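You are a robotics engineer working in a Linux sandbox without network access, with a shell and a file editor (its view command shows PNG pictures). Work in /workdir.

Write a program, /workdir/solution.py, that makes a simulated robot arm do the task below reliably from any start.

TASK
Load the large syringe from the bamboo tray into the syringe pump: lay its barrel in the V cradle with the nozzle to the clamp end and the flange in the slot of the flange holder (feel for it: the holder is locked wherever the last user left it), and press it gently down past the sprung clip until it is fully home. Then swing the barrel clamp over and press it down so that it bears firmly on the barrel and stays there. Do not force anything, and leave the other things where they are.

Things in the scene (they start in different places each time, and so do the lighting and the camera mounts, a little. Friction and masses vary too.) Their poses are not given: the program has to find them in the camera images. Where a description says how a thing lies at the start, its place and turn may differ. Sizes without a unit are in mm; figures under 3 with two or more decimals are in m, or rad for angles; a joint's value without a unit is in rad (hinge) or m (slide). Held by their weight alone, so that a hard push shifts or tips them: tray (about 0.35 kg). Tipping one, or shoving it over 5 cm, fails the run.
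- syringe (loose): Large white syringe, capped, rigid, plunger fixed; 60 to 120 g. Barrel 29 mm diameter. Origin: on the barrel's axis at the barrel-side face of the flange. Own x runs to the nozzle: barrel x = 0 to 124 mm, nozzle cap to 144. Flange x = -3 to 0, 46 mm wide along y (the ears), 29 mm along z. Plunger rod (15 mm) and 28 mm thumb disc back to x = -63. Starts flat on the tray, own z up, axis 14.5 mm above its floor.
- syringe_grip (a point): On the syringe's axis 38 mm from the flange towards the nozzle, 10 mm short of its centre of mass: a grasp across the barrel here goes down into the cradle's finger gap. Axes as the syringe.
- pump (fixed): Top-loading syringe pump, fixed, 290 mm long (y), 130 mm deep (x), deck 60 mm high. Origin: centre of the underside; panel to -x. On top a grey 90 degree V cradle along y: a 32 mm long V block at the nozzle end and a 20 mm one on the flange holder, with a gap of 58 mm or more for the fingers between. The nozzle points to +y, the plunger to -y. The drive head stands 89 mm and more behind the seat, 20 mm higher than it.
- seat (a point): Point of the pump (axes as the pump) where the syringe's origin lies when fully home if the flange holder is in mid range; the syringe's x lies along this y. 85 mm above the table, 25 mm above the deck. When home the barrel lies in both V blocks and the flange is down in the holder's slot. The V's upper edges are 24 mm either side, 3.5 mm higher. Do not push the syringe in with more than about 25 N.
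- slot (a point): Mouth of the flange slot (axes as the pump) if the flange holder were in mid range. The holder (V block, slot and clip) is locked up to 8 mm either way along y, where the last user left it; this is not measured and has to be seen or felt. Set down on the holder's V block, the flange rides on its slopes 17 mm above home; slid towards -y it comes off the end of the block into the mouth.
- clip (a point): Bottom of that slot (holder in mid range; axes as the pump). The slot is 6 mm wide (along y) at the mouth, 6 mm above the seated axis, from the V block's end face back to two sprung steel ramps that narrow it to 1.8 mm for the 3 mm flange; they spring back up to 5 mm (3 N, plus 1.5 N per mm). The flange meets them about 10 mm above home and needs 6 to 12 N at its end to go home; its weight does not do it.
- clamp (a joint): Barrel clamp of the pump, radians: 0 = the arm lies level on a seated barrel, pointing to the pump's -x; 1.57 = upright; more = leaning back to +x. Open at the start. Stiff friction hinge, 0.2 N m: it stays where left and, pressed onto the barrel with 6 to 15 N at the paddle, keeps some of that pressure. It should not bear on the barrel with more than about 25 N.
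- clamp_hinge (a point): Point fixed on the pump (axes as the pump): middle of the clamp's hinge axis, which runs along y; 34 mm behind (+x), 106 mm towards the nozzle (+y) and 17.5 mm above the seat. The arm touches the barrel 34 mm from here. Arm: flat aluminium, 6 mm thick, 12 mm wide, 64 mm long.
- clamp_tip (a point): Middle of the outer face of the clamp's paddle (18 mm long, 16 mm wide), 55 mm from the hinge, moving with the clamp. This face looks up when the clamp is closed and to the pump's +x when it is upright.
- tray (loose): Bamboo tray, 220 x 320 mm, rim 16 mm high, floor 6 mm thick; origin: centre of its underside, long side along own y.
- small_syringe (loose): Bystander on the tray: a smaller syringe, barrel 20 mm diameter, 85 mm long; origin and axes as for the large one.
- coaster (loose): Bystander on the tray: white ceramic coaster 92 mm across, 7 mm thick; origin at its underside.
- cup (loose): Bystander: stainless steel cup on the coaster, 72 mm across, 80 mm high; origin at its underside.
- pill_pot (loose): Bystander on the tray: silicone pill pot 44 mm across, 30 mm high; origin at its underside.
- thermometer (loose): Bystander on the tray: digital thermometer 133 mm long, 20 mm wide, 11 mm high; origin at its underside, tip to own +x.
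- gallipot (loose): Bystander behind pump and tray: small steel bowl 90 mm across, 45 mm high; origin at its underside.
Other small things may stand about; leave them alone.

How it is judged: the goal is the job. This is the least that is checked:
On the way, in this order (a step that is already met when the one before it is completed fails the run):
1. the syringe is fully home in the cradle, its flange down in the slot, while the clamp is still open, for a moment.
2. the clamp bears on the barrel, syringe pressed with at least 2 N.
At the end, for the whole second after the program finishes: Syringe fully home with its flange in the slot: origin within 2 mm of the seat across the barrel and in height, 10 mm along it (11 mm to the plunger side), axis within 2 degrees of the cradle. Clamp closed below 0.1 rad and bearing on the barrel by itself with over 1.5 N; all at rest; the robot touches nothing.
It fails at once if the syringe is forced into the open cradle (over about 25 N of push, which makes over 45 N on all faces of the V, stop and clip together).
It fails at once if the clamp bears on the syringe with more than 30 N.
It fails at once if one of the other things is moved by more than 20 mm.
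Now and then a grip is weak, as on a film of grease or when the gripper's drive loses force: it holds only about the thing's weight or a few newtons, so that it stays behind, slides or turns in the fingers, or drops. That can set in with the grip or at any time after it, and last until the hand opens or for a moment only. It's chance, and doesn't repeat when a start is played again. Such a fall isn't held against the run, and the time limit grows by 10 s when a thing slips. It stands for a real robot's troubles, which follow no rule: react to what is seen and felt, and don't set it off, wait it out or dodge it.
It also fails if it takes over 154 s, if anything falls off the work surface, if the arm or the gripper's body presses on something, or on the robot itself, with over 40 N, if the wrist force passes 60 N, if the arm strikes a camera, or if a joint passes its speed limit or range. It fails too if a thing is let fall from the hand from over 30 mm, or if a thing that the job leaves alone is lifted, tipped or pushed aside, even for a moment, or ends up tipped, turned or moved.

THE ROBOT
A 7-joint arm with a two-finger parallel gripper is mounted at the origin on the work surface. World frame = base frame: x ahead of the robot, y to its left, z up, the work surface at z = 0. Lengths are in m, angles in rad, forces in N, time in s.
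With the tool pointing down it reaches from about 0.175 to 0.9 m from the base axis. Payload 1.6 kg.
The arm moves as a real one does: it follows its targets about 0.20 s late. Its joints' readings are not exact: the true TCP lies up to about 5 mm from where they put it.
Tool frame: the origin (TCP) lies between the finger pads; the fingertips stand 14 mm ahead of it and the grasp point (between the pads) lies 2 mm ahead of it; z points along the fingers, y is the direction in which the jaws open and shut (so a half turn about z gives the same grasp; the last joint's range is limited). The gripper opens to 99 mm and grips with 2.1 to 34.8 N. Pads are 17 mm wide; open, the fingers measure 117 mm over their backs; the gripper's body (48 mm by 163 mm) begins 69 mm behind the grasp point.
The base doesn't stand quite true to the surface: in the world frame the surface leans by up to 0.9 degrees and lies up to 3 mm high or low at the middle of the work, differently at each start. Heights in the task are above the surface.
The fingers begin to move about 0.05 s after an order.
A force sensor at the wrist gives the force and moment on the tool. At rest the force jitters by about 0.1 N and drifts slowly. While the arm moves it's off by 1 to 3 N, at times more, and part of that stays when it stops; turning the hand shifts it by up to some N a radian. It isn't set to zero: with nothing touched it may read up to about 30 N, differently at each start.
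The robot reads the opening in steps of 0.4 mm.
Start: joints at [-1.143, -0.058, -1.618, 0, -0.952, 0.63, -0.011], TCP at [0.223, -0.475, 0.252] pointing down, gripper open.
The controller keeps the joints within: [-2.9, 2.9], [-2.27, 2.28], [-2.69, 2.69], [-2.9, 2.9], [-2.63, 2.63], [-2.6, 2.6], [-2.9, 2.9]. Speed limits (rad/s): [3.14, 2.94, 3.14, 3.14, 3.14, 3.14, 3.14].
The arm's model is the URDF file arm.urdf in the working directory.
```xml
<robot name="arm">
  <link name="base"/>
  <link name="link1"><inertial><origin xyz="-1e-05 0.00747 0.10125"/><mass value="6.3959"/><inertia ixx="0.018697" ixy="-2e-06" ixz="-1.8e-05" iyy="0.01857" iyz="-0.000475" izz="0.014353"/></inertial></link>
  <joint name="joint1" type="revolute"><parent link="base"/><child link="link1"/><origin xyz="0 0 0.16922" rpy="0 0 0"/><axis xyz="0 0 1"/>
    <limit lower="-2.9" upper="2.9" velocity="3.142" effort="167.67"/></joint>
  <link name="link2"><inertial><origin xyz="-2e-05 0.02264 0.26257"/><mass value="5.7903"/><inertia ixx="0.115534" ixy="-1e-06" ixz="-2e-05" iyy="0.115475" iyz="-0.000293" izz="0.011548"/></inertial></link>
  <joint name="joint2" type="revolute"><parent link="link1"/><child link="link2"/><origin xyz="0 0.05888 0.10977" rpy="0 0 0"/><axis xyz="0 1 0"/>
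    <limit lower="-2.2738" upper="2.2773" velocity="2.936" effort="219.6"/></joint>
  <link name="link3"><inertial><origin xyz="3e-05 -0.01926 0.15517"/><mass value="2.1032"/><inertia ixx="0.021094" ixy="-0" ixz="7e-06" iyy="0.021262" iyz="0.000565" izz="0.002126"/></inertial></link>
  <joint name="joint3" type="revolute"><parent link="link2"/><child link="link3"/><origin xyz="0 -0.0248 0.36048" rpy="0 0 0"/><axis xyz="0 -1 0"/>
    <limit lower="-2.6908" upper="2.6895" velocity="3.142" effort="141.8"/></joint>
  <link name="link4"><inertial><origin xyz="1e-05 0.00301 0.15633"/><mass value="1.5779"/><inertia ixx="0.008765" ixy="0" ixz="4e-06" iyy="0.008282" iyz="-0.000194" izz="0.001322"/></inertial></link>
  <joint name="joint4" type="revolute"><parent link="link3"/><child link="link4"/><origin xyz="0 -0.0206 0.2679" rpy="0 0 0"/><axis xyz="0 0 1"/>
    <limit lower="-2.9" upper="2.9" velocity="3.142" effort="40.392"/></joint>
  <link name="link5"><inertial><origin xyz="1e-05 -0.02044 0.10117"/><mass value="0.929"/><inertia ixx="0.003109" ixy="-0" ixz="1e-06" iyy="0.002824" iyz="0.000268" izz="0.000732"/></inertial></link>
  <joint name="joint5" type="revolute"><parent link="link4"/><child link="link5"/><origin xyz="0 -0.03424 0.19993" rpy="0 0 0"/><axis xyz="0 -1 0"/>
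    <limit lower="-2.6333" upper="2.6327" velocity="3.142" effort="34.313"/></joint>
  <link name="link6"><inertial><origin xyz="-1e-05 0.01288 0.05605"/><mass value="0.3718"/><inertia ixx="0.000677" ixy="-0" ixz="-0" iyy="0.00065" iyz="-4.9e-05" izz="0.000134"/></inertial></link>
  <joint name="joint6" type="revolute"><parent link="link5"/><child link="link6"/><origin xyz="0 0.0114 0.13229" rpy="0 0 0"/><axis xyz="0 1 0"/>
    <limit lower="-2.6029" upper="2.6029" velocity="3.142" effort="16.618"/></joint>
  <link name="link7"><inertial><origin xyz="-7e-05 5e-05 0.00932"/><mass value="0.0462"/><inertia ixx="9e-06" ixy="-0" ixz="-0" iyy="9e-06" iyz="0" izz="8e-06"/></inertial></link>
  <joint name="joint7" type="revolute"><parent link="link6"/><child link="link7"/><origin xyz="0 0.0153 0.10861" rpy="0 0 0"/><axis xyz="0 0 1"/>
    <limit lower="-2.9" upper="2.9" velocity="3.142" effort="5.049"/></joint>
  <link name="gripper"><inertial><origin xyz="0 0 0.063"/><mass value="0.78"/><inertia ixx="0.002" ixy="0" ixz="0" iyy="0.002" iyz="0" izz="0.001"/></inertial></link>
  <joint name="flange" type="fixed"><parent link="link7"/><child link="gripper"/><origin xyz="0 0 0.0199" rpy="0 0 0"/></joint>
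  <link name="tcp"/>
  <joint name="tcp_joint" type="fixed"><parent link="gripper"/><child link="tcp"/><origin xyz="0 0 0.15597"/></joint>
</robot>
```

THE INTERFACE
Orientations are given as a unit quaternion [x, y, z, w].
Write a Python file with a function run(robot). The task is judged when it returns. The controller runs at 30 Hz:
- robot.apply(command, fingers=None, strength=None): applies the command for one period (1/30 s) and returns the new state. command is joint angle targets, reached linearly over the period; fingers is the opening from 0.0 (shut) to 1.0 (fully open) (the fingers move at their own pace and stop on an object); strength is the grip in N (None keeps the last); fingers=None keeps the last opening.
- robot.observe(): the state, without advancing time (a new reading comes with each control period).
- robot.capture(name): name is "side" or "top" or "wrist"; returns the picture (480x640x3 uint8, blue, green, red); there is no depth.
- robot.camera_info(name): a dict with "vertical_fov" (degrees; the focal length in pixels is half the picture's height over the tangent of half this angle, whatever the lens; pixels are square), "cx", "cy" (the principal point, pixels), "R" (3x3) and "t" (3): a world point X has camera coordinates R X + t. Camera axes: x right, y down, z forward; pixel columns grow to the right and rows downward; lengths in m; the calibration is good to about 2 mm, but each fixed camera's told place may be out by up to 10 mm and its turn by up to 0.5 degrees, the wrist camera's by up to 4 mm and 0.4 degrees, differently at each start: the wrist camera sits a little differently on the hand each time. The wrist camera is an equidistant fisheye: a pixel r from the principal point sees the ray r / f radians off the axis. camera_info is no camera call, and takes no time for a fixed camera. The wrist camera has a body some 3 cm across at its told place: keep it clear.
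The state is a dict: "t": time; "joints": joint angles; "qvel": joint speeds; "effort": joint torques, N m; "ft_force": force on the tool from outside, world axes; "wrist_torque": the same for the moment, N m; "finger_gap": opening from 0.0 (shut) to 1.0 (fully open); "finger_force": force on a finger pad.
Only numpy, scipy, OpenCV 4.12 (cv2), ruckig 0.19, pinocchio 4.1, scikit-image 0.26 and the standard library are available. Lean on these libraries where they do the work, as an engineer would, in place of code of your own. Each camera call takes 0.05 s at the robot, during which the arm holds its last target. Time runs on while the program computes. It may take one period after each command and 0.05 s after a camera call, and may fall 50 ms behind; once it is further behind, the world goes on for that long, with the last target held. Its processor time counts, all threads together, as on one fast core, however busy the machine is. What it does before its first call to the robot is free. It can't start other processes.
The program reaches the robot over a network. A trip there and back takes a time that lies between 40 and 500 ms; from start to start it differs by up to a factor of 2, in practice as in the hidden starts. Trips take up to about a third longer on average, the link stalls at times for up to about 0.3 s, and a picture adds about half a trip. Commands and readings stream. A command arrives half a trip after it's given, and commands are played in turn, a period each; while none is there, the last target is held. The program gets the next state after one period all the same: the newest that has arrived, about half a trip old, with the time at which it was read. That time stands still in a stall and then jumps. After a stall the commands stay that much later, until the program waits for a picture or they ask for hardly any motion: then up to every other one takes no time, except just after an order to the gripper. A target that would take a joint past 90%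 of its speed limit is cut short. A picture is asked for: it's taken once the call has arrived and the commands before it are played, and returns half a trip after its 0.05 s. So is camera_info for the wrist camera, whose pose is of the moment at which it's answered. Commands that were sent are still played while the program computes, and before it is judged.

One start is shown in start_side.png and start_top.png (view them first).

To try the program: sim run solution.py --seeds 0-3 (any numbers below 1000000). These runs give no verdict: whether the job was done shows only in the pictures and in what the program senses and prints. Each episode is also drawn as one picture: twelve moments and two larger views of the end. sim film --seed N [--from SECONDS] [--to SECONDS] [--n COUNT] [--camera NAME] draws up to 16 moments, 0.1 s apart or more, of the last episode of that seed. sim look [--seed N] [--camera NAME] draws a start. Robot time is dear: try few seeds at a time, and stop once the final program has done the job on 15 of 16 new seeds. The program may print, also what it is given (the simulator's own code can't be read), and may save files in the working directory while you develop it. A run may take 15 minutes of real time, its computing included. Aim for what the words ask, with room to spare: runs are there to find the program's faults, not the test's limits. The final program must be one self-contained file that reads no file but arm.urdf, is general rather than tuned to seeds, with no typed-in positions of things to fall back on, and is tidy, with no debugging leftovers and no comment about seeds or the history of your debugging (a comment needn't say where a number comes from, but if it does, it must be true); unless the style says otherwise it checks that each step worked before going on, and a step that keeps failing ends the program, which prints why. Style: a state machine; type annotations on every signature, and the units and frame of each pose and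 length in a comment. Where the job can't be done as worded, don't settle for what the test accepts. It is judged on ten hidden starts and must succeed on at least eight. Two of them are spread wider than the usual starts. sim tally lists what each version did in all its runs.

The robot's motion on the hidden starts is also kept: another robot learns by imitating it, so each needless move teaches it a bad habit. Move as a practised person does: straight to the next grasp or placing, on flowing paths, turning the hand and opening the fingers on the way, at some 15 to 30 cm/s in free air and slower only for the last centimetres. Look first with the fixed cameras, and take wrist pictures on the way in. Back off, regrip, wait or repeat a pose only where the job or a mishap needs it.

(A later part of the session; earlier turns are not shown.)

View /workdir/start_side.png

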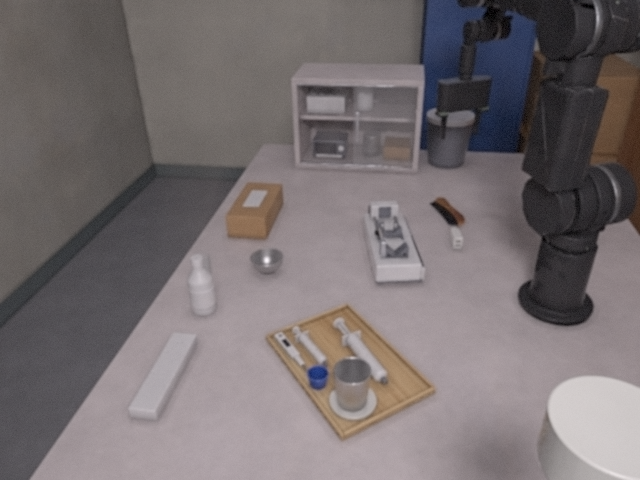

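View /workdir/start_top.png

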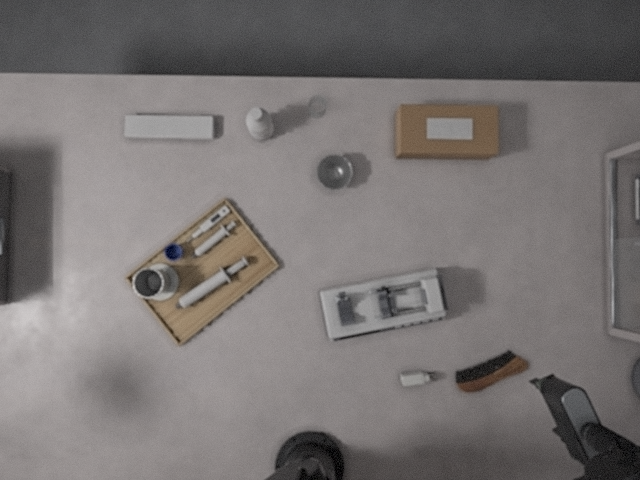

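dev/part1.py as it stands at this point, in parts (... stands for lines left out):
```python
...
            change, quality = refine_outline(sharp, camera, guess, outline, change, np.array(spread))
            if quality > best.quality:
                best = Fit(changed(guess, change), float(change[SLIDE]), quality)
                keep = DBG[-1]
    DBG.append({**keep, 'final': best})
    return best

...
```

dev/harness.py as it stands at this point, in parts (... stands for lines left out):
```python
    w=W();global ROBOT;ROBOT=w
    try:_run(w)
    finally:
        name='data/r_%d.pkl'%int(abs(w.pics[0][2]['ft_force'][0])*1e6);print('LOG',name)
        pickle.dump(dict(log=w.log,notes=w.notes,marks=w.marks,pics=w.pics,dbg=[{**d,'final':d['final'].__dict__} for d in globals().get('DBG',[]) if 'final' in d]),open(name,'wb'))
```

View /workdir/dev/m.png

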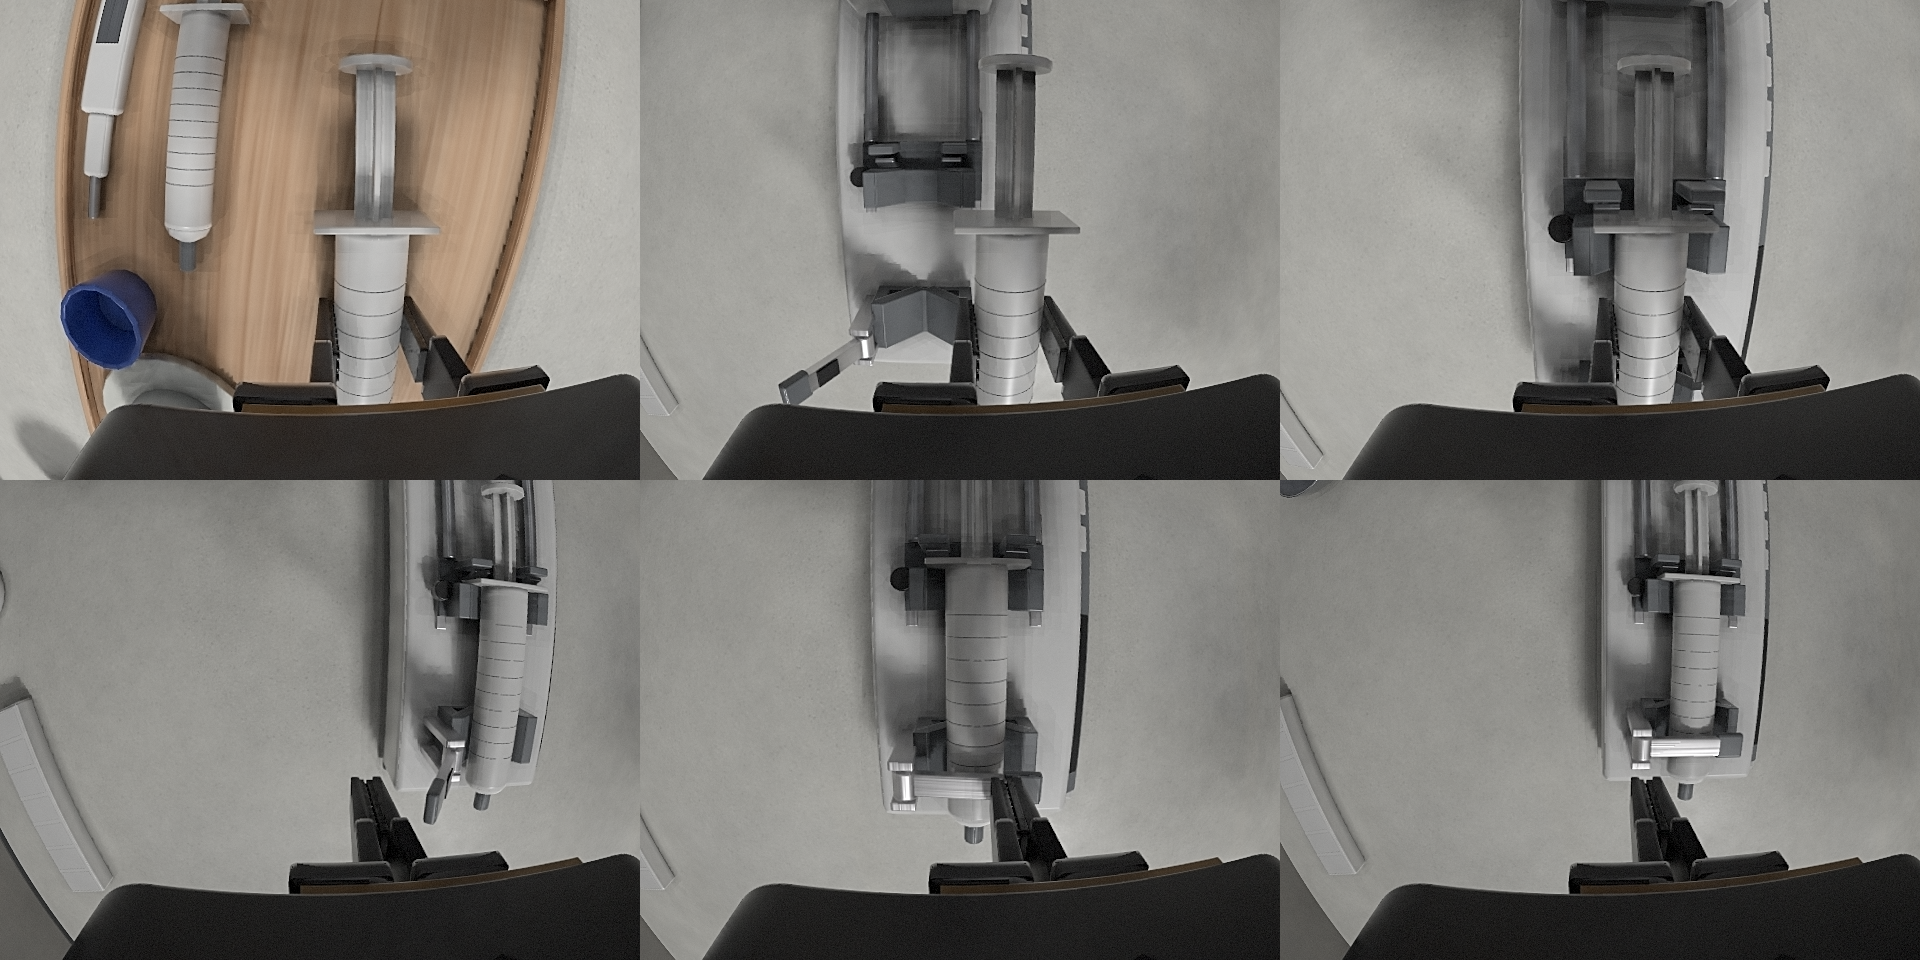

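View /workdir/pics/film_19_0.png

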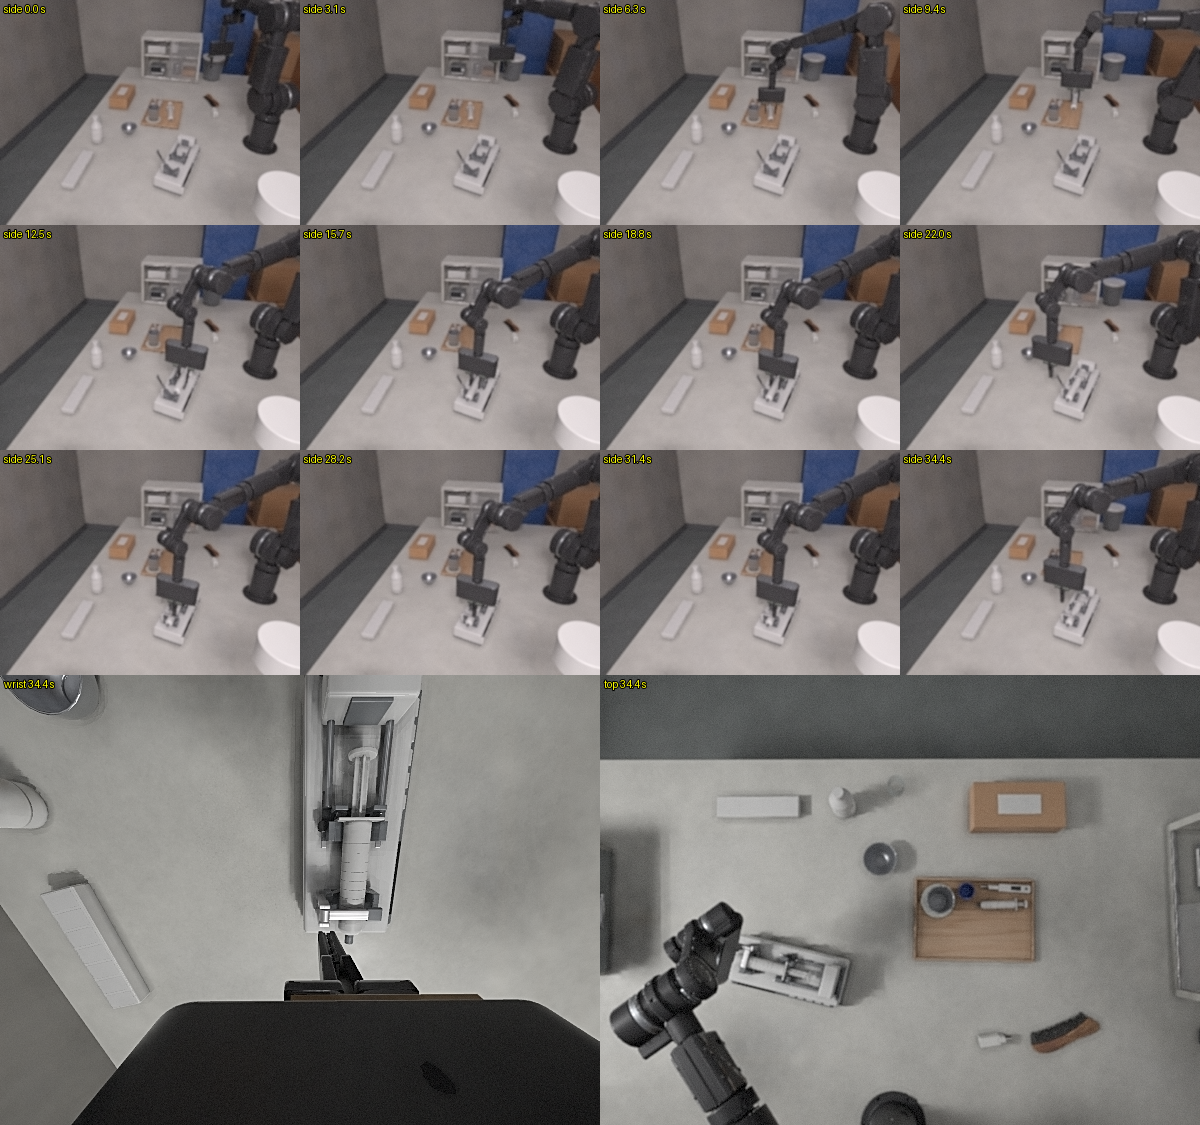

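```bash
cd /workdir; python - <<'E'
s=open('dev/part1.py').read()
s=s.replace("DBG = []\n","")
import re
s=re.sub(r"    DBG.append.*\n","",s);s=s.replace("                keep = DBG[-1]\n","")
s+='''def clamp_outline(eye_mm: Array) -> Outline:
    """Top of the closed clamp's arm and paddle, in the pump's axes about the hinge."""
    return Outline.of([(EITHER, False, corners) for corners in (
        [(-20, 6, 3), (-44, 6, 3)], [(-20, -6, 3), (-44, -6, 3)],
        [(-46, 8, 5), (-64, 8, 5), (-64, -8, 5), (-46, -8, 5), (-46, 8, 5)])], 1.5)


'''
open('dev/part1.py','w').write(s)
E
cat > dev/part2.py <<'E'
# ---------------------------------------------------------------------------- the arm

FULL_OPENING = 0.099     # m
TURN_LEVER = 0.13        # m of path that one radian of hand turn counts as
WRIST_DEAD_ANGLE = 0.28  # rad either side of "tool x points away from the base": out of range
SENSOR_LEVER = 0.16      # m from the force sensor down to the fingertips
STIFFNESS = 8000.0       # N/m, on the high side of the arm's stiffness at the TCP
TOOL_DOWN = np.diag([1.0, -1.0, -1.0, 1.0])  # turns a z-up frame into a tool frame pointing down


def pose_to_way(pose: Array) -> Array:
    """A world tool pose as x, y, z (m) and roll, pitch, yaw (rad), yaw within the wrist's range."""
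    roll, pitch, yaw = Rotation.from_matrix((pose @ TOOL_DOWN)[:3, :3]).as_euler("xyz")
    bearing = np.arctan2(pose[1, 3], pose[0, 3])
    turn = np.clip((yaw - bearing) % (2 * np.pi), WRIST_DEAD_ANGLE, 2 * np.pi - WRIST_DEAD_ANGLE)
    return np.array([*pose[:3, 3], roll, pitch, bearing + turn])


def way_to_pose(way: Array) -> Array:
    return make_pose(way[:3], Rotation.from_euler("xyz", way[3:]).as_rotvec()) @ TOOL_DOWN


def at_height(pose: Array, height: float) -> Array:
    """The same world pose at world z = height, m."""
    return make_pose((0, 0, height - pose[2, 3])) @ pose


def timed_distances(length: float, speed: float, end_speed: float) -> list[float]:
    """Distance (m) covered after each period of a jerk-limited move that starts at rest."""
    request, profile = ruckig.InputParameter(1), ruckig.Trajectory(1)
    request.target_position, request.target_velocity = [length], [end_speed]
    request.max_velocity, request.max_acceleration, request.max_jerk = [speed], [0.6], [3.0]
    ruckig.Ruckig(1).calculate(request, profile)
    times = np.linspace(0, profile.duration, int(profile.duration / PERIOD) + 2)
    return [profile.at_time(t)[0][0] for t in times[1:]]


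class Arm:
    """Cartesian motion and filtered sensing on top of the robot's joint interface."""

    def __init__(self, robot: Any) -> None:
        self.model = pin.buildModelFromUrdf("arm.urdf")
        self.data = self.model.createData()
        self.tcp = self.model.getFrameId("tcp")
        self.robot = robot
        self.state = robot.observe()
        self.joints = np.array(self.state["joints"])  # last targets, rad
        self.target = self.forward(self.joints)       # last commanded tool pose, world, m
        self.wrenches = deque([self.read_wrench()], maxlen=6)
        self.wrench_zero = self.read_wrench()

    def forward(self, joints: Array) -> Array:
        """World tool pose (m) at these joint angles."""
        pin.framesForwardKinematics(self.model, self.data, np.asarray(joints))
        return self.data.oMf[self.tcp].homogeneous.copy()

    def read_wrench(self) -> Array:
        return np.r_[self.state["ft_force"], self.state["wrist_torque"]]

    @property
    def pose(self) -> Array:
        """Measured tool pose, world, m."""
        return self.forward(self.state["joints"])

    @property
    def gap(self) -> float:
        """Measured opening, m."""
        return self.state["finger_gap"] * FULL_OPENING

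    @property
    def force(self) -> Array:
        """Force on the tool since the last tare, world axes, N."""
        return (np.mean(list(self.wrenches)[-3:], axis=0) - self.wrench_zero)[:3]

    @property
    def side_force(self) -> float:
        """Size of a level force at the fingertips, N, from the moment: that is less noisy."""
        return norm((np.mean(list(self.wrenches)[-3:], axis=0) - self.wrench_zero)[3:5]) / SENSOR_LEVER

    def tare(self) -> None:
        self.wrench_zero = np.mean(self.wrenches, axis=0)

    def step(self, pose: Array, opening: Optional[float] = None,
             strength: Optional[float] = None) -> None:
        """One period towards a world tool pose, with an opening in m and a grip in N."""
        for _ in range(8):
            now = self.forward(self.joints)
            error = np.r_[pose[:3, 3] - now[:3, 3], pin.log3(pose[:3, :3] @ now[:3, :3].T)]
            if norm(error) < 1e-6:
                break
            jacobian = pin.computeFrameJacobian(self.model, self.data, self.joints, self.tcp,
                                                pin.LOCAL_WORLD_ALIGNED)
            change = jacobian.T @ np.linalg.solve(jacobian @ jacobian.T + 1e-5 * np.eye(6), error)
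            self.joints = np.clip(self.joints + change, self.model.lowerPositionLimit + 0.015,
                                  self.model.upperPositionLimit - 0.015)
        self.target = pose
        fingers = None if opening is None else opening / FULL_OPENING
        self.state = self.robot.apply(self.joints, fingers, strength)
        self.wrenches.append(self.read_wrench())

    def hold(self, seconds: float, opening: Optional[float] = None,
             strength: Optional[float] = None, until: Callable[[], bool] = lambda: False) -> bool:
        """Stay put for so long at most; True as soon as `until` holds."""
        for _ in range(round(seconds / PERIOD)):
            self.step(self.target, opening, strength)
            if until():
                return True
        return False

    def glide(self, poses: Sequence[Array], speed: float, end_speed: float = 0.0,
              opening: Optional[float] = None, opening_after: float = 0.0,
              alarm: Callable[[], bool] = lambda: False) -> bool:
        """Flow to the last world tool pose, rounding off the corners that the others make.

        Speeds are in m/s. The fingers go to `opening` (m) after `opening_after` m of the path.
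        If the alarm goes off, the arm brakes along the path and the result is False.
        """
        ways = np.array([pose_to_way(pose) for pose in (self.target, *poses)])
        degree = min(2, len(ways) - 1)
        knots = np.r_[[0] * degree, np.linspace(0, 1, len(ways) - degree + 1), [1] * degree]
        curve, places = BSpline(knots, ways, degree), np.linspace(0, 1, 200)
        steps = np.diff(curve(places), axis=0) * np.repeat([1, TURN_LEVER], 3)
        lengths = np.r_[0, np.cumsum(norm(steps, axis=1))]

        def go(distance: float) -> None:
            self.step(way_to_pose(curve(np.interp(distance, lengths, places))),
                      opening if distance >= opening_after else None)

        previous = 0.0
        for distance in timed_distances(max(lengths[-1], 1e-4), speed, end_speed):
            go(distance)
            if alarm():
                for further in np.cumsum(np.linspace(0.9, 0.1, 7)) * (distance - previous):
                    go(distance + further)
                return False
            previous = distance
        return True

    def press(self, force: float, lowest: float, yielding: Optional[Array] = None) -> bool:
        """Sink until the tool bears on something with `force` N; False if it first gets down to
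        world z = lowest (m). It gives way to forces along the world direction `yielding`.

        The target never leads the last measured height by more than the arm's springiness turns
        into that force, so late readings cannot make it overshoot.
        """
        lead, heights = force / STIFFNESS, deque(maxlen=8)
        for _ in range(round(15 / PERIOD)):
            if self.force[2] >= 0.9 * force:
                return True
            heights.append(self.pose[2, 3])
            stalled = len(heights) == heights.maxlen and heights[0] - heights[-1] < 0.1 * MM
            if stalled and self.target[2, 3] <= lowest + 1e-6:
                return False
            if stalled:
                lead += 0.7 * MM * PERIOD
            now = self.target[2, 3]
            move = np.array([0, 0, np.clip(max(heights[-1] - lead, lowest) - now,
                                           -6 * MM * PERIOD, 0)])
            if yielding is not None and self.force[2] > 2:
                move += yielding * np.clip(self.force @ yielding, -8, 8) * 0.15 * MM * PERIOD
            self.step(make_pose(move) @ self.target)
        return False

    def picture(self, name: str) -> Array:
        image = self.robot.capture(name)
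        self.state = self.robot.observe()
        return image


# ---------------------------------------------------------------------------- the job

SEAT_HEIGHT = 0.085          # m above the table
TRAY_AXIS_HEIGHT = 0.0205    # m above the table: the axis of the syringe lying on the tray
BARREL_RADIUS_MM = 14.5
GRIP_MM = 46.0               # from the flange along the barrel, next to the centre of mass
GRIP_DROP_MM = 4.0           # the barrel's axis lies this far ahead of the TCP
FINGERTIP_MM = 14.0          # ahead of the TCP
FINGER_BACK_MM = 7.0         # from the TCP to the back of a shut finger's tip, along tool y
FINGER_GAP_MM = (36.0, 72.0)  # pump y range in which the fingers fit between the V blocks
HINGE_MM = (34.0, 106.0, 17.5)  # the clamp's hinge in the pump frame
PADDLE_MM = (56.0, 5.0)      # where it is pushed: along the clamp's arm, and out from its middle
RIDE_MM = 17.0               # the flange, set on the holder's V block, rides so far above home
ABOVE_MOUTH_MM = 27.0        # above home: the flange just clears the holder's highest part
MOUTH_MM = -1.5              # syringe origin along pump y from home, flange amid the slot's mouth
CLIP_MM = -0.3               # the same in the clip: just clear of the V block's end face
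SEATED = make_pose(rotvec=(0, 0, np.pi / 2))  # axes of the seated syringe in the pump frame

FREE_SPEED, NEAR_SPEED, SWING_SPEED, SLOT_SPEED = 0.28, 0.16, 0.09, 0.010  # m/s
APPROACH_OPENING, RELEASE_OPENING = 0.052, 0.044  # m
GRIP_FORCE, SEAT_FORCE, PUSH_FORCE, CLAMP_FORCE = 25.0, 14.0, 16.0, 11.0   # N
GOOD_FIT = 0.5               # least quality of an edge fit that is believed
MAX_VISITS = 5               # per state
TIME_LIMIT = 145.0           # s


class State(Enum):
    SURVEY = auto()     # find syringe and pump from above, calibrate the wrist camera
    REACH = auto()      # hover over the syringe and measure it
    GRASP = auto()
    CARRY = auto()      # bring it beside the cradle
    AIM = auto()        # measure the slot, and the syringe in the fingers
    FEEL = auto()       # after a miss: find the slot by touch
    INSERT = auto()     # lower the flange into the slot and press it home
    INSPECT = auto()    # let go, move behind the clamp and look at the result
    PUSH_HOME = auto()  # after a slip: press it home with the fingertips
    CLAMP = auto()
    VERIFY = auto()
    SEARCH = auto()     # after a drop: find the syringe again from above
    DONE = auto()


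class JobFailed(Exception):
    """The job cannot go on; the message says why."""


@dataclass(frozen=True)
class View:
    picture: Array
    camera: Camera
    tool: Array  # world tool pose when it was taken, m
    blockers: list[Blocker]


def held_in_tool(grip_mm: float) -> Array:
    """Nominal pose of the syringe in the tool frame when gripped so far from its flange."""
    return shift_mm(-grip_mm, 0, GRIP_DROP_MM) @ TOOL_DOWN


def tilts(pose: Array) -> Array:
    """Roll, pitch and yaw of a pose in its parent frame, rad."""
    return Rotation.from_matrix(pose[:3, :3]).as_euler("xyz")


def with_tilts(pose: Array, roll: float, pitch: float) -> Array:
    """The pose at the same place and heading with another roll and pitch, rad."""
    return make_pose(pose[:3, 3], Rotation.from_euler("xyz", (roll, pitch, yaw_of(pose))).as_rotvec())


class Job:
    """The state machine: each state is a method that returns the next state."""

    top: Camera
    wrist: Camera      # its pose here is in the tool frame
    backdrop: Array    # top picture at the start, with the syringe painted out
    top_error: Array   # world shift (m) from what the top camera tells to where the arm finds it
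    pump: Array        # world pose of the pump frame, m
    syringe: Array     # world pose of the syringe where it was last seen lying, m
    held: Array        # pose of the syringe in the tool frame, m

    def __init__(self, robot: Any) -> None:
        self.arm = Arm(robot)
        self.slide_mm = 0.0       # the flange holder's offset along the pump's y
        self.pump_measured = False
        self.disturbed = False    # the syringe no longer lies as it did at the start
        self.slot_missed = False
        self.felt_home = False

    def run(self) -> None:
        state, visits = State.SURVEY, Counter()
        while state is not State.DONE:
            visits[state] += 1
            if visits[state] > MAX_VISITS:
                raise JobFailed(f"{state.name} was tried {MAX_VISITS} times without success")
            if self.arm.state["t"] > TIME_LIMIT:
                raise JobFailed(f"out of time before {state.name}")
            state = getattr(self, state.name.lower())()

    def report(self, message: str) -> None:
        print(f"{self.arm.state['t']:5.1f} s  {message}")

    # ---- poses

    @property
    def home(self) -> Array:
        """World pose of the syringe when it is fully home, m."""
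        return self.pump @ shift_mm(y=self.slide_mm) @ SEATED

    def carrying(self, x: float, y: float, z: float) -> Array:
        """World tool pose that holds the syringe this far from home (pump axes, mm)."""
        return self.pump @ shift_mm(x, self.slide_mm + y, z) @ SEATED @ inv(self.held)

    def carried_mm(self) -> Array:
        """Measured offset of the held syringe from home (pump axes, mm)."""
        offset = (self.arm.pose @ self.held)[:3, 3] - self.home[:3, 3]
        return offset @ self.pump[:3, :3] / MM

    def fingertips_at(self, x: float, y: float, z: float) -> Array:
        """World tool pose with the fingertips at this place (pump frame, mm), jaws along x."""
        return self.pump @ shift_mm(x, y, z + FINGERTIP_MM) @ SEATED @ TOOL_DOWN

    def on_paddle(self, angle: float) -> Array:
        """World tool pose whose leading fingertip edge touches the paddle at this angle (rad)."""
        along, out = PADDLE_MM
        return self.fingertips_at(
            HINGE_MM[0] - along * np.cos(angle) + out * np.sin(angle) + FINGER_BACK_MM,
            HINGE_MM[1], HINGE_MM[2] + along * np.sin(angle) + out * np.cos(angle))

    def over_pump(self, pose: Array, margin_mm: float) -> bool:
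        """Whether the middle of a syringe with this world pose is above the pump's footprint."""
        x, y, _ = transform(inv(self.pump) @ pose, [GRIP_MM * MM, 0, 0]) / MM
        return abs(x) < 65 + margin_mm and abs(y) < 145 + margin_mm

    # ---- looking

    def look(self, settle: float) -> View:
        """A wrist picture, after letting the arm come to rest for `settle` s."""
        self.arm.hold(settle)
        picture, tool = self.arm.picture("wrist"), self.arm.pose
        return View(picture, replace(self.wrist, pose=tool @ self.wrist.pose), tool,
                    [(tool, hand_boxes(self.arm.gap))])

    def measure_pump(self, view: View, syringe: Array) -> bool:
        """Update the pump's pose and the holder's offset, given the syringe's world pose."""
        reach = span(6 * MM, 2 * MM) if self.pump_measured else span(20 * MM, 2.5 * MM)
        fit = fit_shape(grey(view.picture), view.camera, self.pump, pump_outline,
                        [*view.blockers, (syringe, SYRINGE_BOXES)],
                        {X: reach, Y: reach, Z: span(6 * MM, 6 * MM), RZ: np.radians(span(4, 2)),
                         SLIDE: span(8 * MM, 2 * MM)},
                        (0.02, 0.02, 0.006, 0.01, 0.01, 0.1, 0.01), tries=4)
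        if fit.quality >= GOOD_FIT:
            self.pump, self.slide_mm, self.pump_measured = fit.pose, fit.slide / MM, True
        return fit.quality >= GOOD_FIT

    def measure_loose(self, view: View, guesses: Sequence[Array]) -> Fit:
        """Best fit of the syringe near any of these world poses, lying anyhow once disturbed."""
        reach = span(25 * MM, 2.5 * MM)
        grid = {X: reach, Y: reach, Z: span(6 * MM, 6 * MM), RZ: np.radians(span(4, 2))}
        spread = (0.02, 0.02, 0.006, 0.012, 0.012, 0.1, 1)
        if self.disturbed:
            grid |= {RY: np.radians(span(8, 8)), RZ: np.radians(span(7.5, 2.5))}
            spread = (0.02, 0.02, 0.015, 0.15, 0.15, 0.2, 1)
        image = whiteness(view.picture, 0.3)
        return max((fit_shape(image, view.camera, guess, syringe_outline, view.blockers, grid,
                              spread, tries=4) for guess in guesses), key=lambda fit: fit.quality)

    def measure_held(self, view: View) -> bool:
        """Update the syringe's pose in the fingers, which it may have slid or turned in."""
        image = grey(view.picture)
        grip = transform(inv(self.held), [0, 0, GRIP_DROP_MM * MM])  # syringe frame, m
        best = Fit(self.held, 0.0, 0.0)
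        for turn in np.radians([0, 12, -12, 24, -24, 36, -36]):
            guess = view.tool @ self.held @ make_pose(grip, (0, turn, 0)) @ make_pose(-grip)
            fit = fit_shape(image, view.camera, guess, syringe_outline, view.blockers,
                            {X: span(14 * MM, MM), Z: span(12 * MM, 2 * MM),
                             RY: np.radians(span(6, 3))},
                            (0.01, 0.001, 0.008, 0.015, 0.1, 0.01, 1))
            best = max(best, fit, key=lambda fit: fit.quality)
            if best.quality >= GOOD_FIT + 0.15:
                break
        if best.quality >= GOOD_FIT:
            self.held = inv(view.tool) @ best.pose
        return best.quality >= GOOD_FIT

    def measure_seated(self, view: View) -> Fit:
        """Fit the syringe lying in the cradle, at home or with its flange still up."""
        return fit_shape(grey(view.picture), view.camera, self.home, syringe_outline, view.blockers,
                         {X: span(4 * MM, MM), Z: np.arange(-2, 20, 2) * MM,
                          RY: np.radians(np.arange(0, 10, 1.5))},
                         (0.004, 0.001, 0.01, 0.03, 0.1, 0.01, 1))

    def is_home(self, seen: Fit) -> bool:
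        offset = inv(self.home) @ seen.pose
        along, across, height = offset[:3, 3] / MM
        return (seen.quality >= GOOD_FIT and abs(along) < 2.5 and abs(across) < 2
                and height < (3.0 if self.felt_home else 1.0)
                and norm(tilts(offset)[1:]) < np.radians(2.5))

    # ---- states

    def survey(self) -> State:
        arm = self.arm
        self.top = Camera.from_info(arm.robot.camera_info("top"), fisheye=False)
        picture = arm.picture("top")
        self.syringe, syringe_score = find_plan(whiteness(picture, 0.7), self.top, SYRINGE_PLAN,
                                                TRAY_AXIS_HEIGHT, np.pi)
        # The pump's panel faces the robot; most of what its plan shows lies just below the seat.
        pump, pump_score = find_plan(grey(picture), self.top, PUMP_PLAN, SEAT_HEIGHT - 7 * MM,
                                     np.pi / 2)
        if syringe_score < 0.55 or pump_score < 0.4:
            raise JobFailed("the top camera does not show both the syringe and the pump")
        self.pump = at_height(pump, SEAT_HEIGHT)
        self.top_error = np.zeros(3)
        footprint = np.array([(-72, -28, 0), (150, -22, 0), (150, 22, 0), (-72, 28, 0)]) * MM
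        mask = cv2.fillConvexPoly(np.zeros(picture.shape[:2], np.uint8), self.top.project(
            transform(self.syringe, footprint)).astype(np.int32), 1)
        self.backdrop = cv2.inpaint(picture, mask, 3, cv2.INPAINT_TELEA)

        # The open fingers show where the wrist camera really sits on the hand.
        told = Camera.from_info(arm.robot.camera_info("wrist"), fisheye=True)
        fingers = fit_shape(grey(arm.picture("wrist")), told, arm.pose, open_fingers_outline, [],
                            {X: span(6 * MM, MM), Y: span(6 * MM, MM), Z: span(4 * MM, 2 * MM)},
                            (0.003, 0.003, 0.003, 0.003, 0.003, 0.003, 1), tries=2)
        tool = fingers.pose if fingers.quality >= GOOD_FIT else arm.pose
        self.wrist = replace(told, pose=inv(tool) @ told.pose)
        return State.REACH

    def reach(self) -> State:
        guesses = [self.syringe]
        if self.disturbed and self.over_pump(self.syringe, 15):
            # Its height is unknown: try several along the top camera's line of sight.
            sight = self.syringe[:3, 3] - self.top_error - self.top.pose[:3, 3]
            guesses += [make_pose(sight / sight[2] * (self.pump[2, 3] + rise - self.syringe[2, 3]))
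                        @ self.syringe for rise in (-0.010, 0.020, 0.005)]
        hover = shift_mm(z=95) @ with_tilts(guesses[-1], 0, 0) @ inv(held_in_tool(GRIP_MM))
        cruise = max(self.arm.target[2, 3], self.pump[2, 3] + 0.13)
        rise = [at_height(self.arm.target, cruise)] if cruise > self.arm.target[2, 3] + 0.02 else []
        self.arm.glide([*rise, at_height(hover, cruise), hover], FREE_SPEED,
                       opening=APPROACH_OPENING)
        seen = self.measure_loose(self.look(0.2), guesses)
        if seen.quality < GOOD_FIT:
            self.report("the syringe is not where it was expected")
            return State.SEARCH
        if not self.disturbed:
            self.top_error[:2] = seen.pose[:2, 3] - self.syringe[:2, 3]
            self.pump = make_pose(self.top_error) @ self.pump
        self.syringe = seen.pose
        return State.GRASP

    def grasp(self) -> State:
        arm, grip_mm = self.arm, GRIP_MM
        roll, pitch, _ = tilts(self.syringe)
        lying = inv(self.pump) @ self.syringe
        if self.over_pump(self.syringe, 0) and lying[1, 0] > 0.9:
            # Along the cradle: the fingers must go down between the V blocks.
            flange_mm = lying[1, 3] / MM
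            grip_mm = np.clip(np.clip(flange_mm + GRIP_MM, *FINGER_GAP_MM) - flange_mm, 20, 90)
        self.held = held_in_tool(grip_mm) @ make_pose(rotvec=(roll, 0, 0))
        grasp = with_tilts(self.syringe, 0, np.clip(pitch, -0.35, 0.35)) @ inv(held_in_tool(grip_mm))
        if self.disturbed:  # it may lie against something: feel the way down
            arm.tare()
            arm.glide([at_height(grasp, max(arm.target[2, 3], grasp[2, 3] + 0.06)),
                       shift_mm(z=50) @ grasp, shift_mm(z=16) @ grasp], NEAR_SPEED,
                      opening=APPROACH_OPENING)
            arm.press(20.0, grasp[2, 3])
        else:
            arm.glide([shift_mm(z=60) @ grasp, shift_mm(z=30) @ grasp, grasp], NEAR_SPEED)
            arm.hold(0.2)
        self.disturbed = True
        arm.hold(1.6, 0.0, GRIP_FORCE, until=lambda: arm.state["finger_force"] > GRIP_FORCE / 2)
        if self.lost() or arm.gap > (2 * BARREL_RADIUS_MM + 5) * MM:
            self.report(f"the fingers closed to {arm.gap / MM:.0f} mm, not on the barrel")
            arm.hold(0.4, APPROACH_OPENING)
            return State.REACH
        return State.CARRY

    def lost(self) -> bool:
        return self.arm.gap < (2 * BARREL_RADIUS_MM - 5) * MM

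    def after_loss(self) -> State:
        self.report("the syringe slipped out of the fingers")
        return State.SEARCH

    def beside_cradle(self) -> Array:
        """World tool pose from which the camera sees the whole cradle past the held syringe."""
        return self.fingertips_at(-52, 64, 58)

    def carry(self) -> State:
        start, goal = self.arm.target, self.beside_cradle()
        cruise = self.pump[2, 3] + 0.125  # clear of the upright clamp
        lost_at: list[Array] = []

        def slipped() -> bool:
            if self.lost():
                lost_at.append(self.arm.pose[:3, 3])
            return self.lost()

        if self.over_pump(self.syringe, 0):
            path = [at_height(start, goal[2, 3] + 0.02), goal]
        else:
            path = [shift_mm(z=45) @ start, at_height(start, cruise), at_height(goal, cruise), goal]
        if self.arm.glide(path, FREE_SPEED, alarm=slipped):
            return State.AIM
        if norm(lost_at[0] - start[:3, 3]) < 0.06:
            self.report("the syringe stayed behind")
            return State.REACH
        return self.after_loss()

    def aim(self) -> State:
        view = self.look(0.3)
        self.arm.tare()
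        if self.lost():
            return self.after_loss()
        if not self.measure_held(view):
            self.report("cannot make out the syringe in the fingers")
        elif not self.measure_pump(view, view.tool @ self.held):
            self.report("cannot make out the cradle")
        else:
            return State.FEEL if self.slot_missed else State.INSERT
        self.arm.glide([self.arm.target @ shift_mm(-6, -6, -10)], NEAR_SPEED)
        return State.AIM

    def feel(self) -> State:
        """Set the flange on the holder's V block and slide it back until it comes off the end."""
        arm, y = self.arm, 6.0
        arm.glide([self.carrying(0, y, 55), self.carrying(0, y, RIDE_MM + 4)], NEAR_SPEED)
        arm.hold(1.0)
        arm.tare()
        if not arm.press(3.5, self.carrying(0, y, RIDE_MM - 5)[2, 3]):
            return self.after_loss() if self.lost() else self.back_to_aim("no V block was felt")
        bearing = arm.target
        for travel in np.arange(0, 14, 3 * PERIOD):
            arm.step(make_pose(-travel * MM * self.pump[:3, 1]) @ bearing)
            if arm.force[2] < 1.2:
                self.slide_mm += self.carried_mm()[1]
                self.report(f"felt the slot {self.slide_mm:+.1f} mm from mid range")
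                return State.INSERT
        return self.back_to_aim("the flange did not come off the V block")

    def back_to_aim(self, reason: str) -> State:
        self.report(reason)
        self.arm.glide([shift_mm(z=50) @ self.arm.target, self.beside_cradle()], NEAR_SPEED)
        return State.AIM

    def insert(self) -> State:
        arm = self.arm
        y, z = MOUTH_MM, min(ABOVE_MOUTH_MM, self.carried_mm()[2])
        path = [self.carrying(0, y, 55)] if z == ABOVE_MOUTH_MM else []
        if not arm.glide([*path, self.carrying(0, y, z)], NEAR_SPEED, SLOT_SPEED, alarm=self.lost):
            return self.after_loss()
        # Down the slot at a steady pace, to a safe way short of home. The clip's ramps push the
        # flange sideways; if that comes early, home is higher than it seemed.
        floor = 3.0
        while z > floor:
            z -= SLOT_SPEED / MM * PERIOD
            y = np.interp(z, (8, 13), (CLIP_MM, MOUTH_MM))
            arm.step(self.carrying(0, y, z))
            height, force = self.carried_mm()[2], arm.force @ self.pump[:3, :3]
            if self.lost():
                return self.after_loss()
            if height < ABOVE_MOUTH_MM + 1 and force[2] > 4.5 and force[1] < 0.4 * force[2]:
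                self.slot_missed = True
                return self.back_to_aim(f"the flange met the holder {height:.0f} mm above home")
            if height < ABOVE_MOUTH_MM + 1 and arm.side_force > 2:
                floor = max(floor, height - 10)
        pressed = arm.press(SEAT_FORCE, self.carrying(0, y, -6)[2, 3], yielding=self.pump[:3, 0])
        height = self.carried_mm()[2]
        self.felt_home = pressed and abs(height) < 2.5
        self.report(f"pressed with {arm.force[2]:.0f} N, {height:+.1f} mm from where home was seen")
        return State.INSPECT

    def inspect(self) -> State:
        arm = self.arm
        if not self.lost():
            arm.hold(1.5, RELEASE_OPENING, until=lambda: arm.gap > RELEASE_OPENING - 8 * MM)
        x, y, _ = transform(inv(self.pump), arm.target[:3, 3]) / MM
        behind = HINGE_MM[0] + 56
        arm.glide([self.fingertips_at(x, y, 62), self.fingertips_at(behind, min(y, 55), 62),
                   self.fingertips_at(behind, HINGE_MM[1], 60)], NEAR_SPEED,
                  opening=0.0, opening_after=0.075)
        view = self.look(0.25)
        arm.tare()
        self.measure_pump(view, self.home)
        seen = self.measure_seated(view)
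        along, across, height = (inv(self.home) @ seen.pose)[:3, 3] / MM
        if self.is_home(seen):
            self.report(f"the syringe is home, seen {height:+.1f} mm high")
            return State.CLAMP
        if seen.quality >= GOOD_FIT and -5 < along < 2 and abs(across) < 4 and height < RIDE_MM - 1:
            self.report(f"the flange is in the slot, but {height:.1f} mm above home")
            self.syringe = seen.pose
            return State.PUSH_HOME
        self.report("the flange is not in the slot")
        return State.SEARCH

    def push_home(self) -> State:
        arm = self.arm
        y = self.slide_mm + 14
        top = (inv(self.home) @ self.syringe)[2, 3] / MM + BARREL_RADIUS_MM
        x = transform(inv(self.pump), arm.target[:3, 3])[0] / MM
        arm.glide([self.fingertips_at(x, 45, 62), self.fingertips_at(0, y, 62),
                   self.fingertips_at(0, y, top + 1.5)], NEAR_SPEED)
        self.felt_home = arm.press(PUSH_FORCE, self.fingertips_at(0, y, BARREL_RADIUS_MM - 7)[2, 3])
        arm.hold(0.3)
        return State.INSPECT

    def clamp(self) -> State:
        arm = self.arm
        arm.glide([self.on_paddle(angle) for angle in np.linspace(1.6, 0.04, 9)], SWING_SPEED)
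        pressed = arm.press(CLAMP_FORCE, shift_mm(z=-7)[2, 3] + self.on_paddle(0)[2, 3])
        height = (arm.pose[2, 3] - self.on_paddle(0)[2, 3]) / MM
        arm.hold(0.1)
        self.report(f"clamp pressed with {arm.force[2]:.0f} N, {height:+.1f} mm from level")
        self.clamp_pressed = pressed and abs(height) < 4.5
        arm.glide([shift_mm(z=40) @ arm.target, self.fingertips_at(30, HINGE_MM[1], 95)], NEAR_SPEED)
        return State.VERIFY

    def verify(self) -> State:
        view = self.look(0.25)
        if not self.is_home(self.measure_seated(view)):
            raise JobFailed("the syringe does not look home under the clamp")
        hinge = self.pump @ shift_mm(*HINGE_MM)
        seen = fit_shape(grey(view.picture), view.camera, hinge, clamp_outline, view.blockers,
                         {RY: np.arange(-0.06, 0.3, 0.02)},
                         (0.0007, 0.0007, 0.0007, 0.005, 0.2, 0.005, 1), tries=2)
        angle = tilts(inv(hinge) @ seen.pose)[1]
        if self.clamp_pressed and seen.quality >= GOOD_FIT and angle < 0.1:
            self.report(f"done: syringe home, clamp closed at {angle:.2f} rad")
            return State.DONE
        self.report("the clamp is not closed on the barrel")
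        behind = HINGE_MM[0] + 56
        self.arm.glide([self.fingertips_at(behind, HINGE_MM[1], 95),
                        self.fingertips_at(behind, HINGE_MM[1], 60)], NEAR_SPEED)
        return State.CLAMP

    def search(self) -> State:
        """Swing the arm out of the top camera's way and look for what is new in its picture."""
        arm = self.arm
        bearing = np.arctan2(arm.target[1, 3], arm.target[0, 3])
        turn = np.clip(bearing + np.copysign(0.8, bearing), -1.3, 1.3) - bearing
        aside = make_pose(rotvec=(0, 0, turn)) @ with_tilts(arm.target @ TOOL_DOWN, 0, 0) @ TOOL_DOWN
        aside[:2, 3] *= 0.33 / norm(aside[:2, 3])
        arm.glide([at_height(arm.target, 0.25), at_height(aside, 0.25)], FREE_SPEED,
                  opening=APPROACH_OPENING, opening_after=0.05)
        arm.hold(0.2)
        change = whiteness(arm.picture("top"), 0.3) - whiteness(self.backdrop, 0.3)
        found, score = find_plan(np.clip(change, -15, 30), self.top, SYRINGE_PLAN,
                                 TRAY_AXIS_HEIGHT, np.pi)
        self.syringe, self.disturbed = make_pose(self.top_error) @ found, True
        return State.REACH


def run(robot: Any) -> None:
    try:
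        Job(robot).run()
    except JobFailed as failure:
        print(f"Stopped: {failure}")
E
cat > dev/harness.py <<'E'

_run = run
def run(robot):
    import pickle, time
    class W:
        log=[];notes=[];marks=[];pics=[];fits=[]
        def apply(s,c,f=None,st=None):
            if 'inject' in globals():c,f,st=inject(s,c,f,st)
            r=robot.apply(c,f,st);s.log.append((np.array(c),f,r));return r
        def observe(s):return robot.observe()
        def capture(s,n):
            im=robot.capture(n);s.pics.append((n,im,robot.observe(),len(s.log)));return im
        def camera_info(s,n):
            i=robot.camera_info(n);s.notes.append({'info_'+n:i});return i
    w=W();global fit_shape;_fs=fit_shape
    def fit_shape(image,camera,guess,shape,blockers,grid,spread,tries=3):
        t=time.process_time();r=_fs(image,camera,guess,shape,blockers,grid,spread,tries);d=inv(guess)@r.pose
        print('      fit',w.marks[-1][0],shape.__name__[:-8],'q %.2f'%r.quality,(d[:3,3]/MM).round(1),np.degrees(pin.log3(d[:3,:3])).round(1),'%.1f'%(r.slide/MM),'%.2fs'%(time.process_time()-t))
        w.fits.append(dict(pic=len(w.pics)-1,state=w.marks[-1][0],cam=camera.__dict__,guess=guess,shape=shape.__name__,bl=blockers,grid=grid,spread=spread,tries=tries,fit=r.__dict__));return r
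    def wrap(n):
        f=getattr(Job,n)
        def g(self):
            w.marks.append((n,len(w.log)));w.job=self
            if n in('insert','clamp'):w.notes.append(dict(pump=self.pump,held=self.held,slide=self.slide_mm,state=n))
            if 'before' in globals():before(self,n,w)
            r=f(self)
            if n=='insert':w.notes.append(dict(contact=self.carried_mm()))
            return r
        setattr(Job,n,g)
    for st in State:
        if st is not State.DONE:wrap(st.name.lower())
    try:_run(w)
    finally:
        print('      states',' '.join(m[0] for m in w.marks))
        name='data/r_%d.pkl'%int(abs(w.pics[0][2]['ft_force'][0])*1e6);print('LOG',name)
        pickle.dump(dict(log=w.log,notes=w.notes,marks=w.marks,pics=w.pics,fits=w.fits),open(name,'wb'))
E
cat > dev/go.sh <<'E'
#!/bin/bash
cd /workdir; cat dev/part1.py dev/part2.py > dev/sol.py; cat dev/sol.py dev/harness.py $2 > dev/run.py
sim run dev/run.py --seeds $1 | tee dev/out.txt | grep -v -E "LOG|printed:" | sed 's/peaks (.*limit)//'
awk '/^seed [0-9]+:/{s=$2+0} /LOG/{system("mv "$2" data/r"s".pkl")}' dev/out.txt
E
dev/go.sh 1-4
```

```text
seed 1: ran (72.92 s, 0.64 s of it while the program computed)
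  : {'wrist_N': 15.03, 'joint_speed': 0.29}
          fit survey open_fingers q 0.81 [1.2 2.7 0.4] [-0.  0. -0.] 0.0 0.03s
          fit reach syringe q 0.76 [-12.6  -5.1  -0.9] [ 0.1 -0.2  0.8] 0.0 0.05s
          fit aim syringe q 0.70 [-0.5  0.3  2.4] [0.3 0.2 0.3] 0.0 0.04s
          fit aim pump q 0.62 [ 1. -0.  0.] [0.3 0.2 1.3] -1.1 0.11s
     22.0 s  pressed with 10 N, -4.0 mm from where home was seen
          fit inspect pump q 0.54 [ 8.7 -0.2  7.5] [-0.6  0.6  2.5] 0.9 0.05s
          fit inspect syringe q 0.72 [-2.1  1.6  3.5] [-0.8  3.1  0.4] 0.0 0.04s
     25.4 s  the flange is in the slot, but 3.5 mm above home
          fit inspect pump q 0.57 [ 1.3 -0.1  2.2] [-0.5  0.1  0.2] 1.7 0.05s
          fit inspect syringe q 0.73 [-2.4  2.5  2.1] [-0.8  3.6  0.8] 0.0 0.04s
     35.5 s  the flange is in the slot, but 2.1 mm above home
          fit inspect pump q 0.58 [0.2 0.3 0.4] [-0.4 -0.1  0.3] 0.7 0.06s
          fit inspect syringe q 0.72 [-1.4  3.1  0.6] [-0.2  3.4  0.6] 0.0 0.04s
     45.1 s  the flange is in the slot, but 0.6 mm above home
          fit inspect pump q 0.60 [-0.1  0.2 -0. ] [-0.2  0.   0.1] 0.2 0.06s
          fit inspect syringe q 0.73 [-1.1  3.   0.8] [-0.2  3.3  0.5] 0.0 0.04s
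     54.5 s  the flange is in the slot, but 0.8 mm above home
          fit inspect pump q 0.60 [0.2 0.1 0.3] [-0.2  0.   0.1] 1.7 0.06s
          fit inspect syringe q 0.70 [-3.3  2.   3. ] [-0.4  3.3  0.6] 0.0 0.03s
     63.8 s  the flange is in the slot, but 3.0 mm above home
    Stopped: INSPECT was tried 5 times without success
          states survey reach grasp carry aim insert inspect push_home inspect push_home inspect push_home inspect push_home inspect push_home
seed 2: ran (62.43 s, 0.64 s of it while the program computed)
  : {'wrist_N': 17.9, 'joint_speed': 0.27}
          fit survey open_fingers q 0.81 [ 2.7 -0.4  0.4] [ 0. -0.  0.] 0.0 0.03s
          fit reach syringe q 0.96 [-0.3  9.5 -5.3] [ 0.1 -0.2 -0. ] 0.0 0.05s
          fit aim syringe q 0.70 [-0.1  1.   0.3] [ 0.2 -0.1  0.2] 0.0 0.03s
          fit aim pump q 0.81 [-4.5  0.7 -3.3] [-0.2  0.1  0. ] 3.8 0.10s
     17.4 s  pressed with 13 N, +3.7 mm from where home was seen
          fit inspect pump q 0.72 [-1.7  0.8  0.4] [0.2 0.5 0.4] 2.5 0.06s
          fit inspect syringe q 0.73 [ 1.4 -0.9  2. ] [ 0.3 -0.6 -0.5] 0.0 0.04s
     20.8 s  the flange is in the slot, but 2.0 mm above home
          fit inspect pump q 0.56 [ 4.2 -0.2  0.3] [0.  0.5 2.3] 2.5 0.06s
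          fit inspect syringe q 0.73 [-0.6 -1.8 11.8] [-1.3  2.6 -0.8] 0.0 0.03s
     27.6 s  the flange is in the slot, but 11.8 mm above home
          fit inspect pump q 0.54 [ 0.8 -0.1  1.4] [ 0.3  0.3 -0.3] 2.9 0.06s
          fit inspect syringe q 0.70 [0.4 0.8 6.8] [-1.   3.2 -0.2] 0.0 0.04s
     37.7 s  the flange is in the slot, but 6.8 mm above home
          fit inspect pump q 0.54 [ 0.3 -0.4  0.5] [ 0.1  0.  -0.1] 3.2 0.06s
          fit inspect syringe q 0.69 [0.8 1.9 4.3] [-1.2  3.  -0.7] 0.0 0.04s
     46.6 s  the flange is in the slot, but 4.3 mm above home
          fit inspect pump q 0.62 [ 2.4 -6.8  9.8] [ 0.2 -0.9 -2.4] 10.7 0.06s
          fit inspect syringe q 0.70 [-1.6  2.3 -0.6] [-1.1  1.9  1.3] 0.0 0.04s
     54.6 s  the flange is in the slot, but -0.6 mm above home
    Stopped: INSPECT was tried 5 times without success
          states survey reach grasp carry aim insert inspect push_home inspect push_home inspect push_home inspect push_home inspect push_home
seed 3: ran (35.91 s, 0.43 s of it while the program computed)
  : {'wrist_N': 16.56, 'joint_speed': 0.32}
          fit survey open_fingers q 0.96 [-0.6 -0.1 -1.1] [-0.1 -0.1 -0. ] 0.0 0.03s
          fit reach syringe q 0.95 [ 4.3  3.6 -5.3] [-0.1 -0.4 -0.4] 0.0 0.06s
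          fit aim syringe q 0.73 [-0.8  0.5  0.7] [0.4 0.4 0.6] 0.0 0.03s
          fit aim pump q 0.60 [-0.1  6.8 -7. ] [ 0.2 -0.2 -0.8] 2.1 0.10s
     18.1 s  pressed with 13 N, +3.7 mm from where home was seen
          fit inspect pump q 0.66 [2.7 1.1 1.6] [-0.4 -0.3  2.1] 1.4 0.05s
          fit inspect syringe q 0.74 [0.8 1.2 1.5] [ 0.1  0.  -0.4] 0.0 0.04s
     21.1 s  the flange is in the slot, but 1.5 mm above home
          fit inspect pump q 0.73 [-0.  -0.2  0.7] [-0.1 -0.1 -0.2] 2.1 0.06s
          fit inspect syringe q 0.76 [ 0.5  1.2 -0.6] [ 0.7 -0.8 -0.2] 0.0 0.03s
     28.4 s  the syringe is home, seen -0.6 mm high
     32.5 s  clamp pressed with 11 N, +0.8 mm from level
          fit verify syringe q 0.72 [-0.3 -0.3 -0.4] [ 0.4 -0.9 -0.6] 0.0 0.03s
          fit verify clamp q 0.63 [-0.1  0.3  0.1] [-0.  -5.3 -0. ] 0.0 0.01s
     34.4 s  done: syringe home, clamp closed at -0.09 rad
          states survey reach grasp carry aim insert inspect push_home inspect clamp verify
seed 4: ran (43.42 s, 0.7 s of it while the program computed)
  : {'wrist_N': 17.9, 'joint_speed': 0.39}
          fit survey open_fingers q 0.87 [-1.2 -0.1  3.7] [-0.1 -0.  -0.1] 0.0 0.03s
          fit reach syringe q 0.82 [  0.9 -11.1   3.3] [0.  0.2 0.6] 0.0 0.07s
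          fit aim syringe q 0.61 [-0.3  0.6  1. ] [0.2 0.5 0.3] 0.0 0.04s
          fit aim syringe q 0.66 [ 0.5 -0.1 -8.6] [  0.  -11.3  -0.5] 0.0 0.03s
          fit aim pump q 0.73 [-13.1   7.   -1.9] [-0.4 -0.1  1.4] -2.1 0.10s
     17.0 s  pressed with 13 N, +4.9 mm from where home was seen
          fit inspect pump q 0.74 [-1.5 -0.1  2. ] [0.1 0.9 0.1] -2.2 0.06s
          fit inspect syringe q 0.70 [ 0.5 -0.5  1.2] [ 0.3 -0.2 -0.3] 0.0 0.04s
     20.3 s  the flange is in the slot, but 1.2 mm above home
          fit inspect pump q 0.62 [ 3.9 -0.3  1. ] [0.  0.4 1.9] -2.6 0.05s
          fit inspect syringe q 0.70 [0.8 2.3 3.5] [-0.4  1.7 -0.6] 0.0 0.04s
     27.5 s  the flange is in the slot, but 3.5 mm above home
          fit inspect pump q 0.68 [-4.2  0.6 -1.4] [-0.2 -0.3 -1.8] -2.5 0.06s
          fit inspect syringe q 0.72 [ 0.5 -0.7  1.7] [ 0.3 -0.2 -0.4] 0.0 0.04s
     35.7 s  the syringe is home, seen +1.7 mm high
     39.7 s  clamp pressed with 10 N, +2.6 mm from level
          fit verify syringe q 0.75 [ 0.  -1.5  1.7] [ 0.2 -1.3 -0.3] 0.0 0.03s
          fit verify clamp q 0.75 [-0.2  0.8  0.2] [-0.  -6.6 -0. ] 0.0 0.01s
     41.8 s  done: syringe home, clamp closed at -0.11 rad
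          states survey reach grasp carry aim insert inspect push_home inspect push_home inspect clamp verify
seed 1 drawn, picture: /workdir/pics/film_23_1.png
seed 2 drawn, picture: /workdir/pics/film_23_2.png
seed 3 drawn, picture: /workdir/pics/film_23_3.png
seed 4 drawn, picture: /workdir/pics/film_23_4.png
4 run
```

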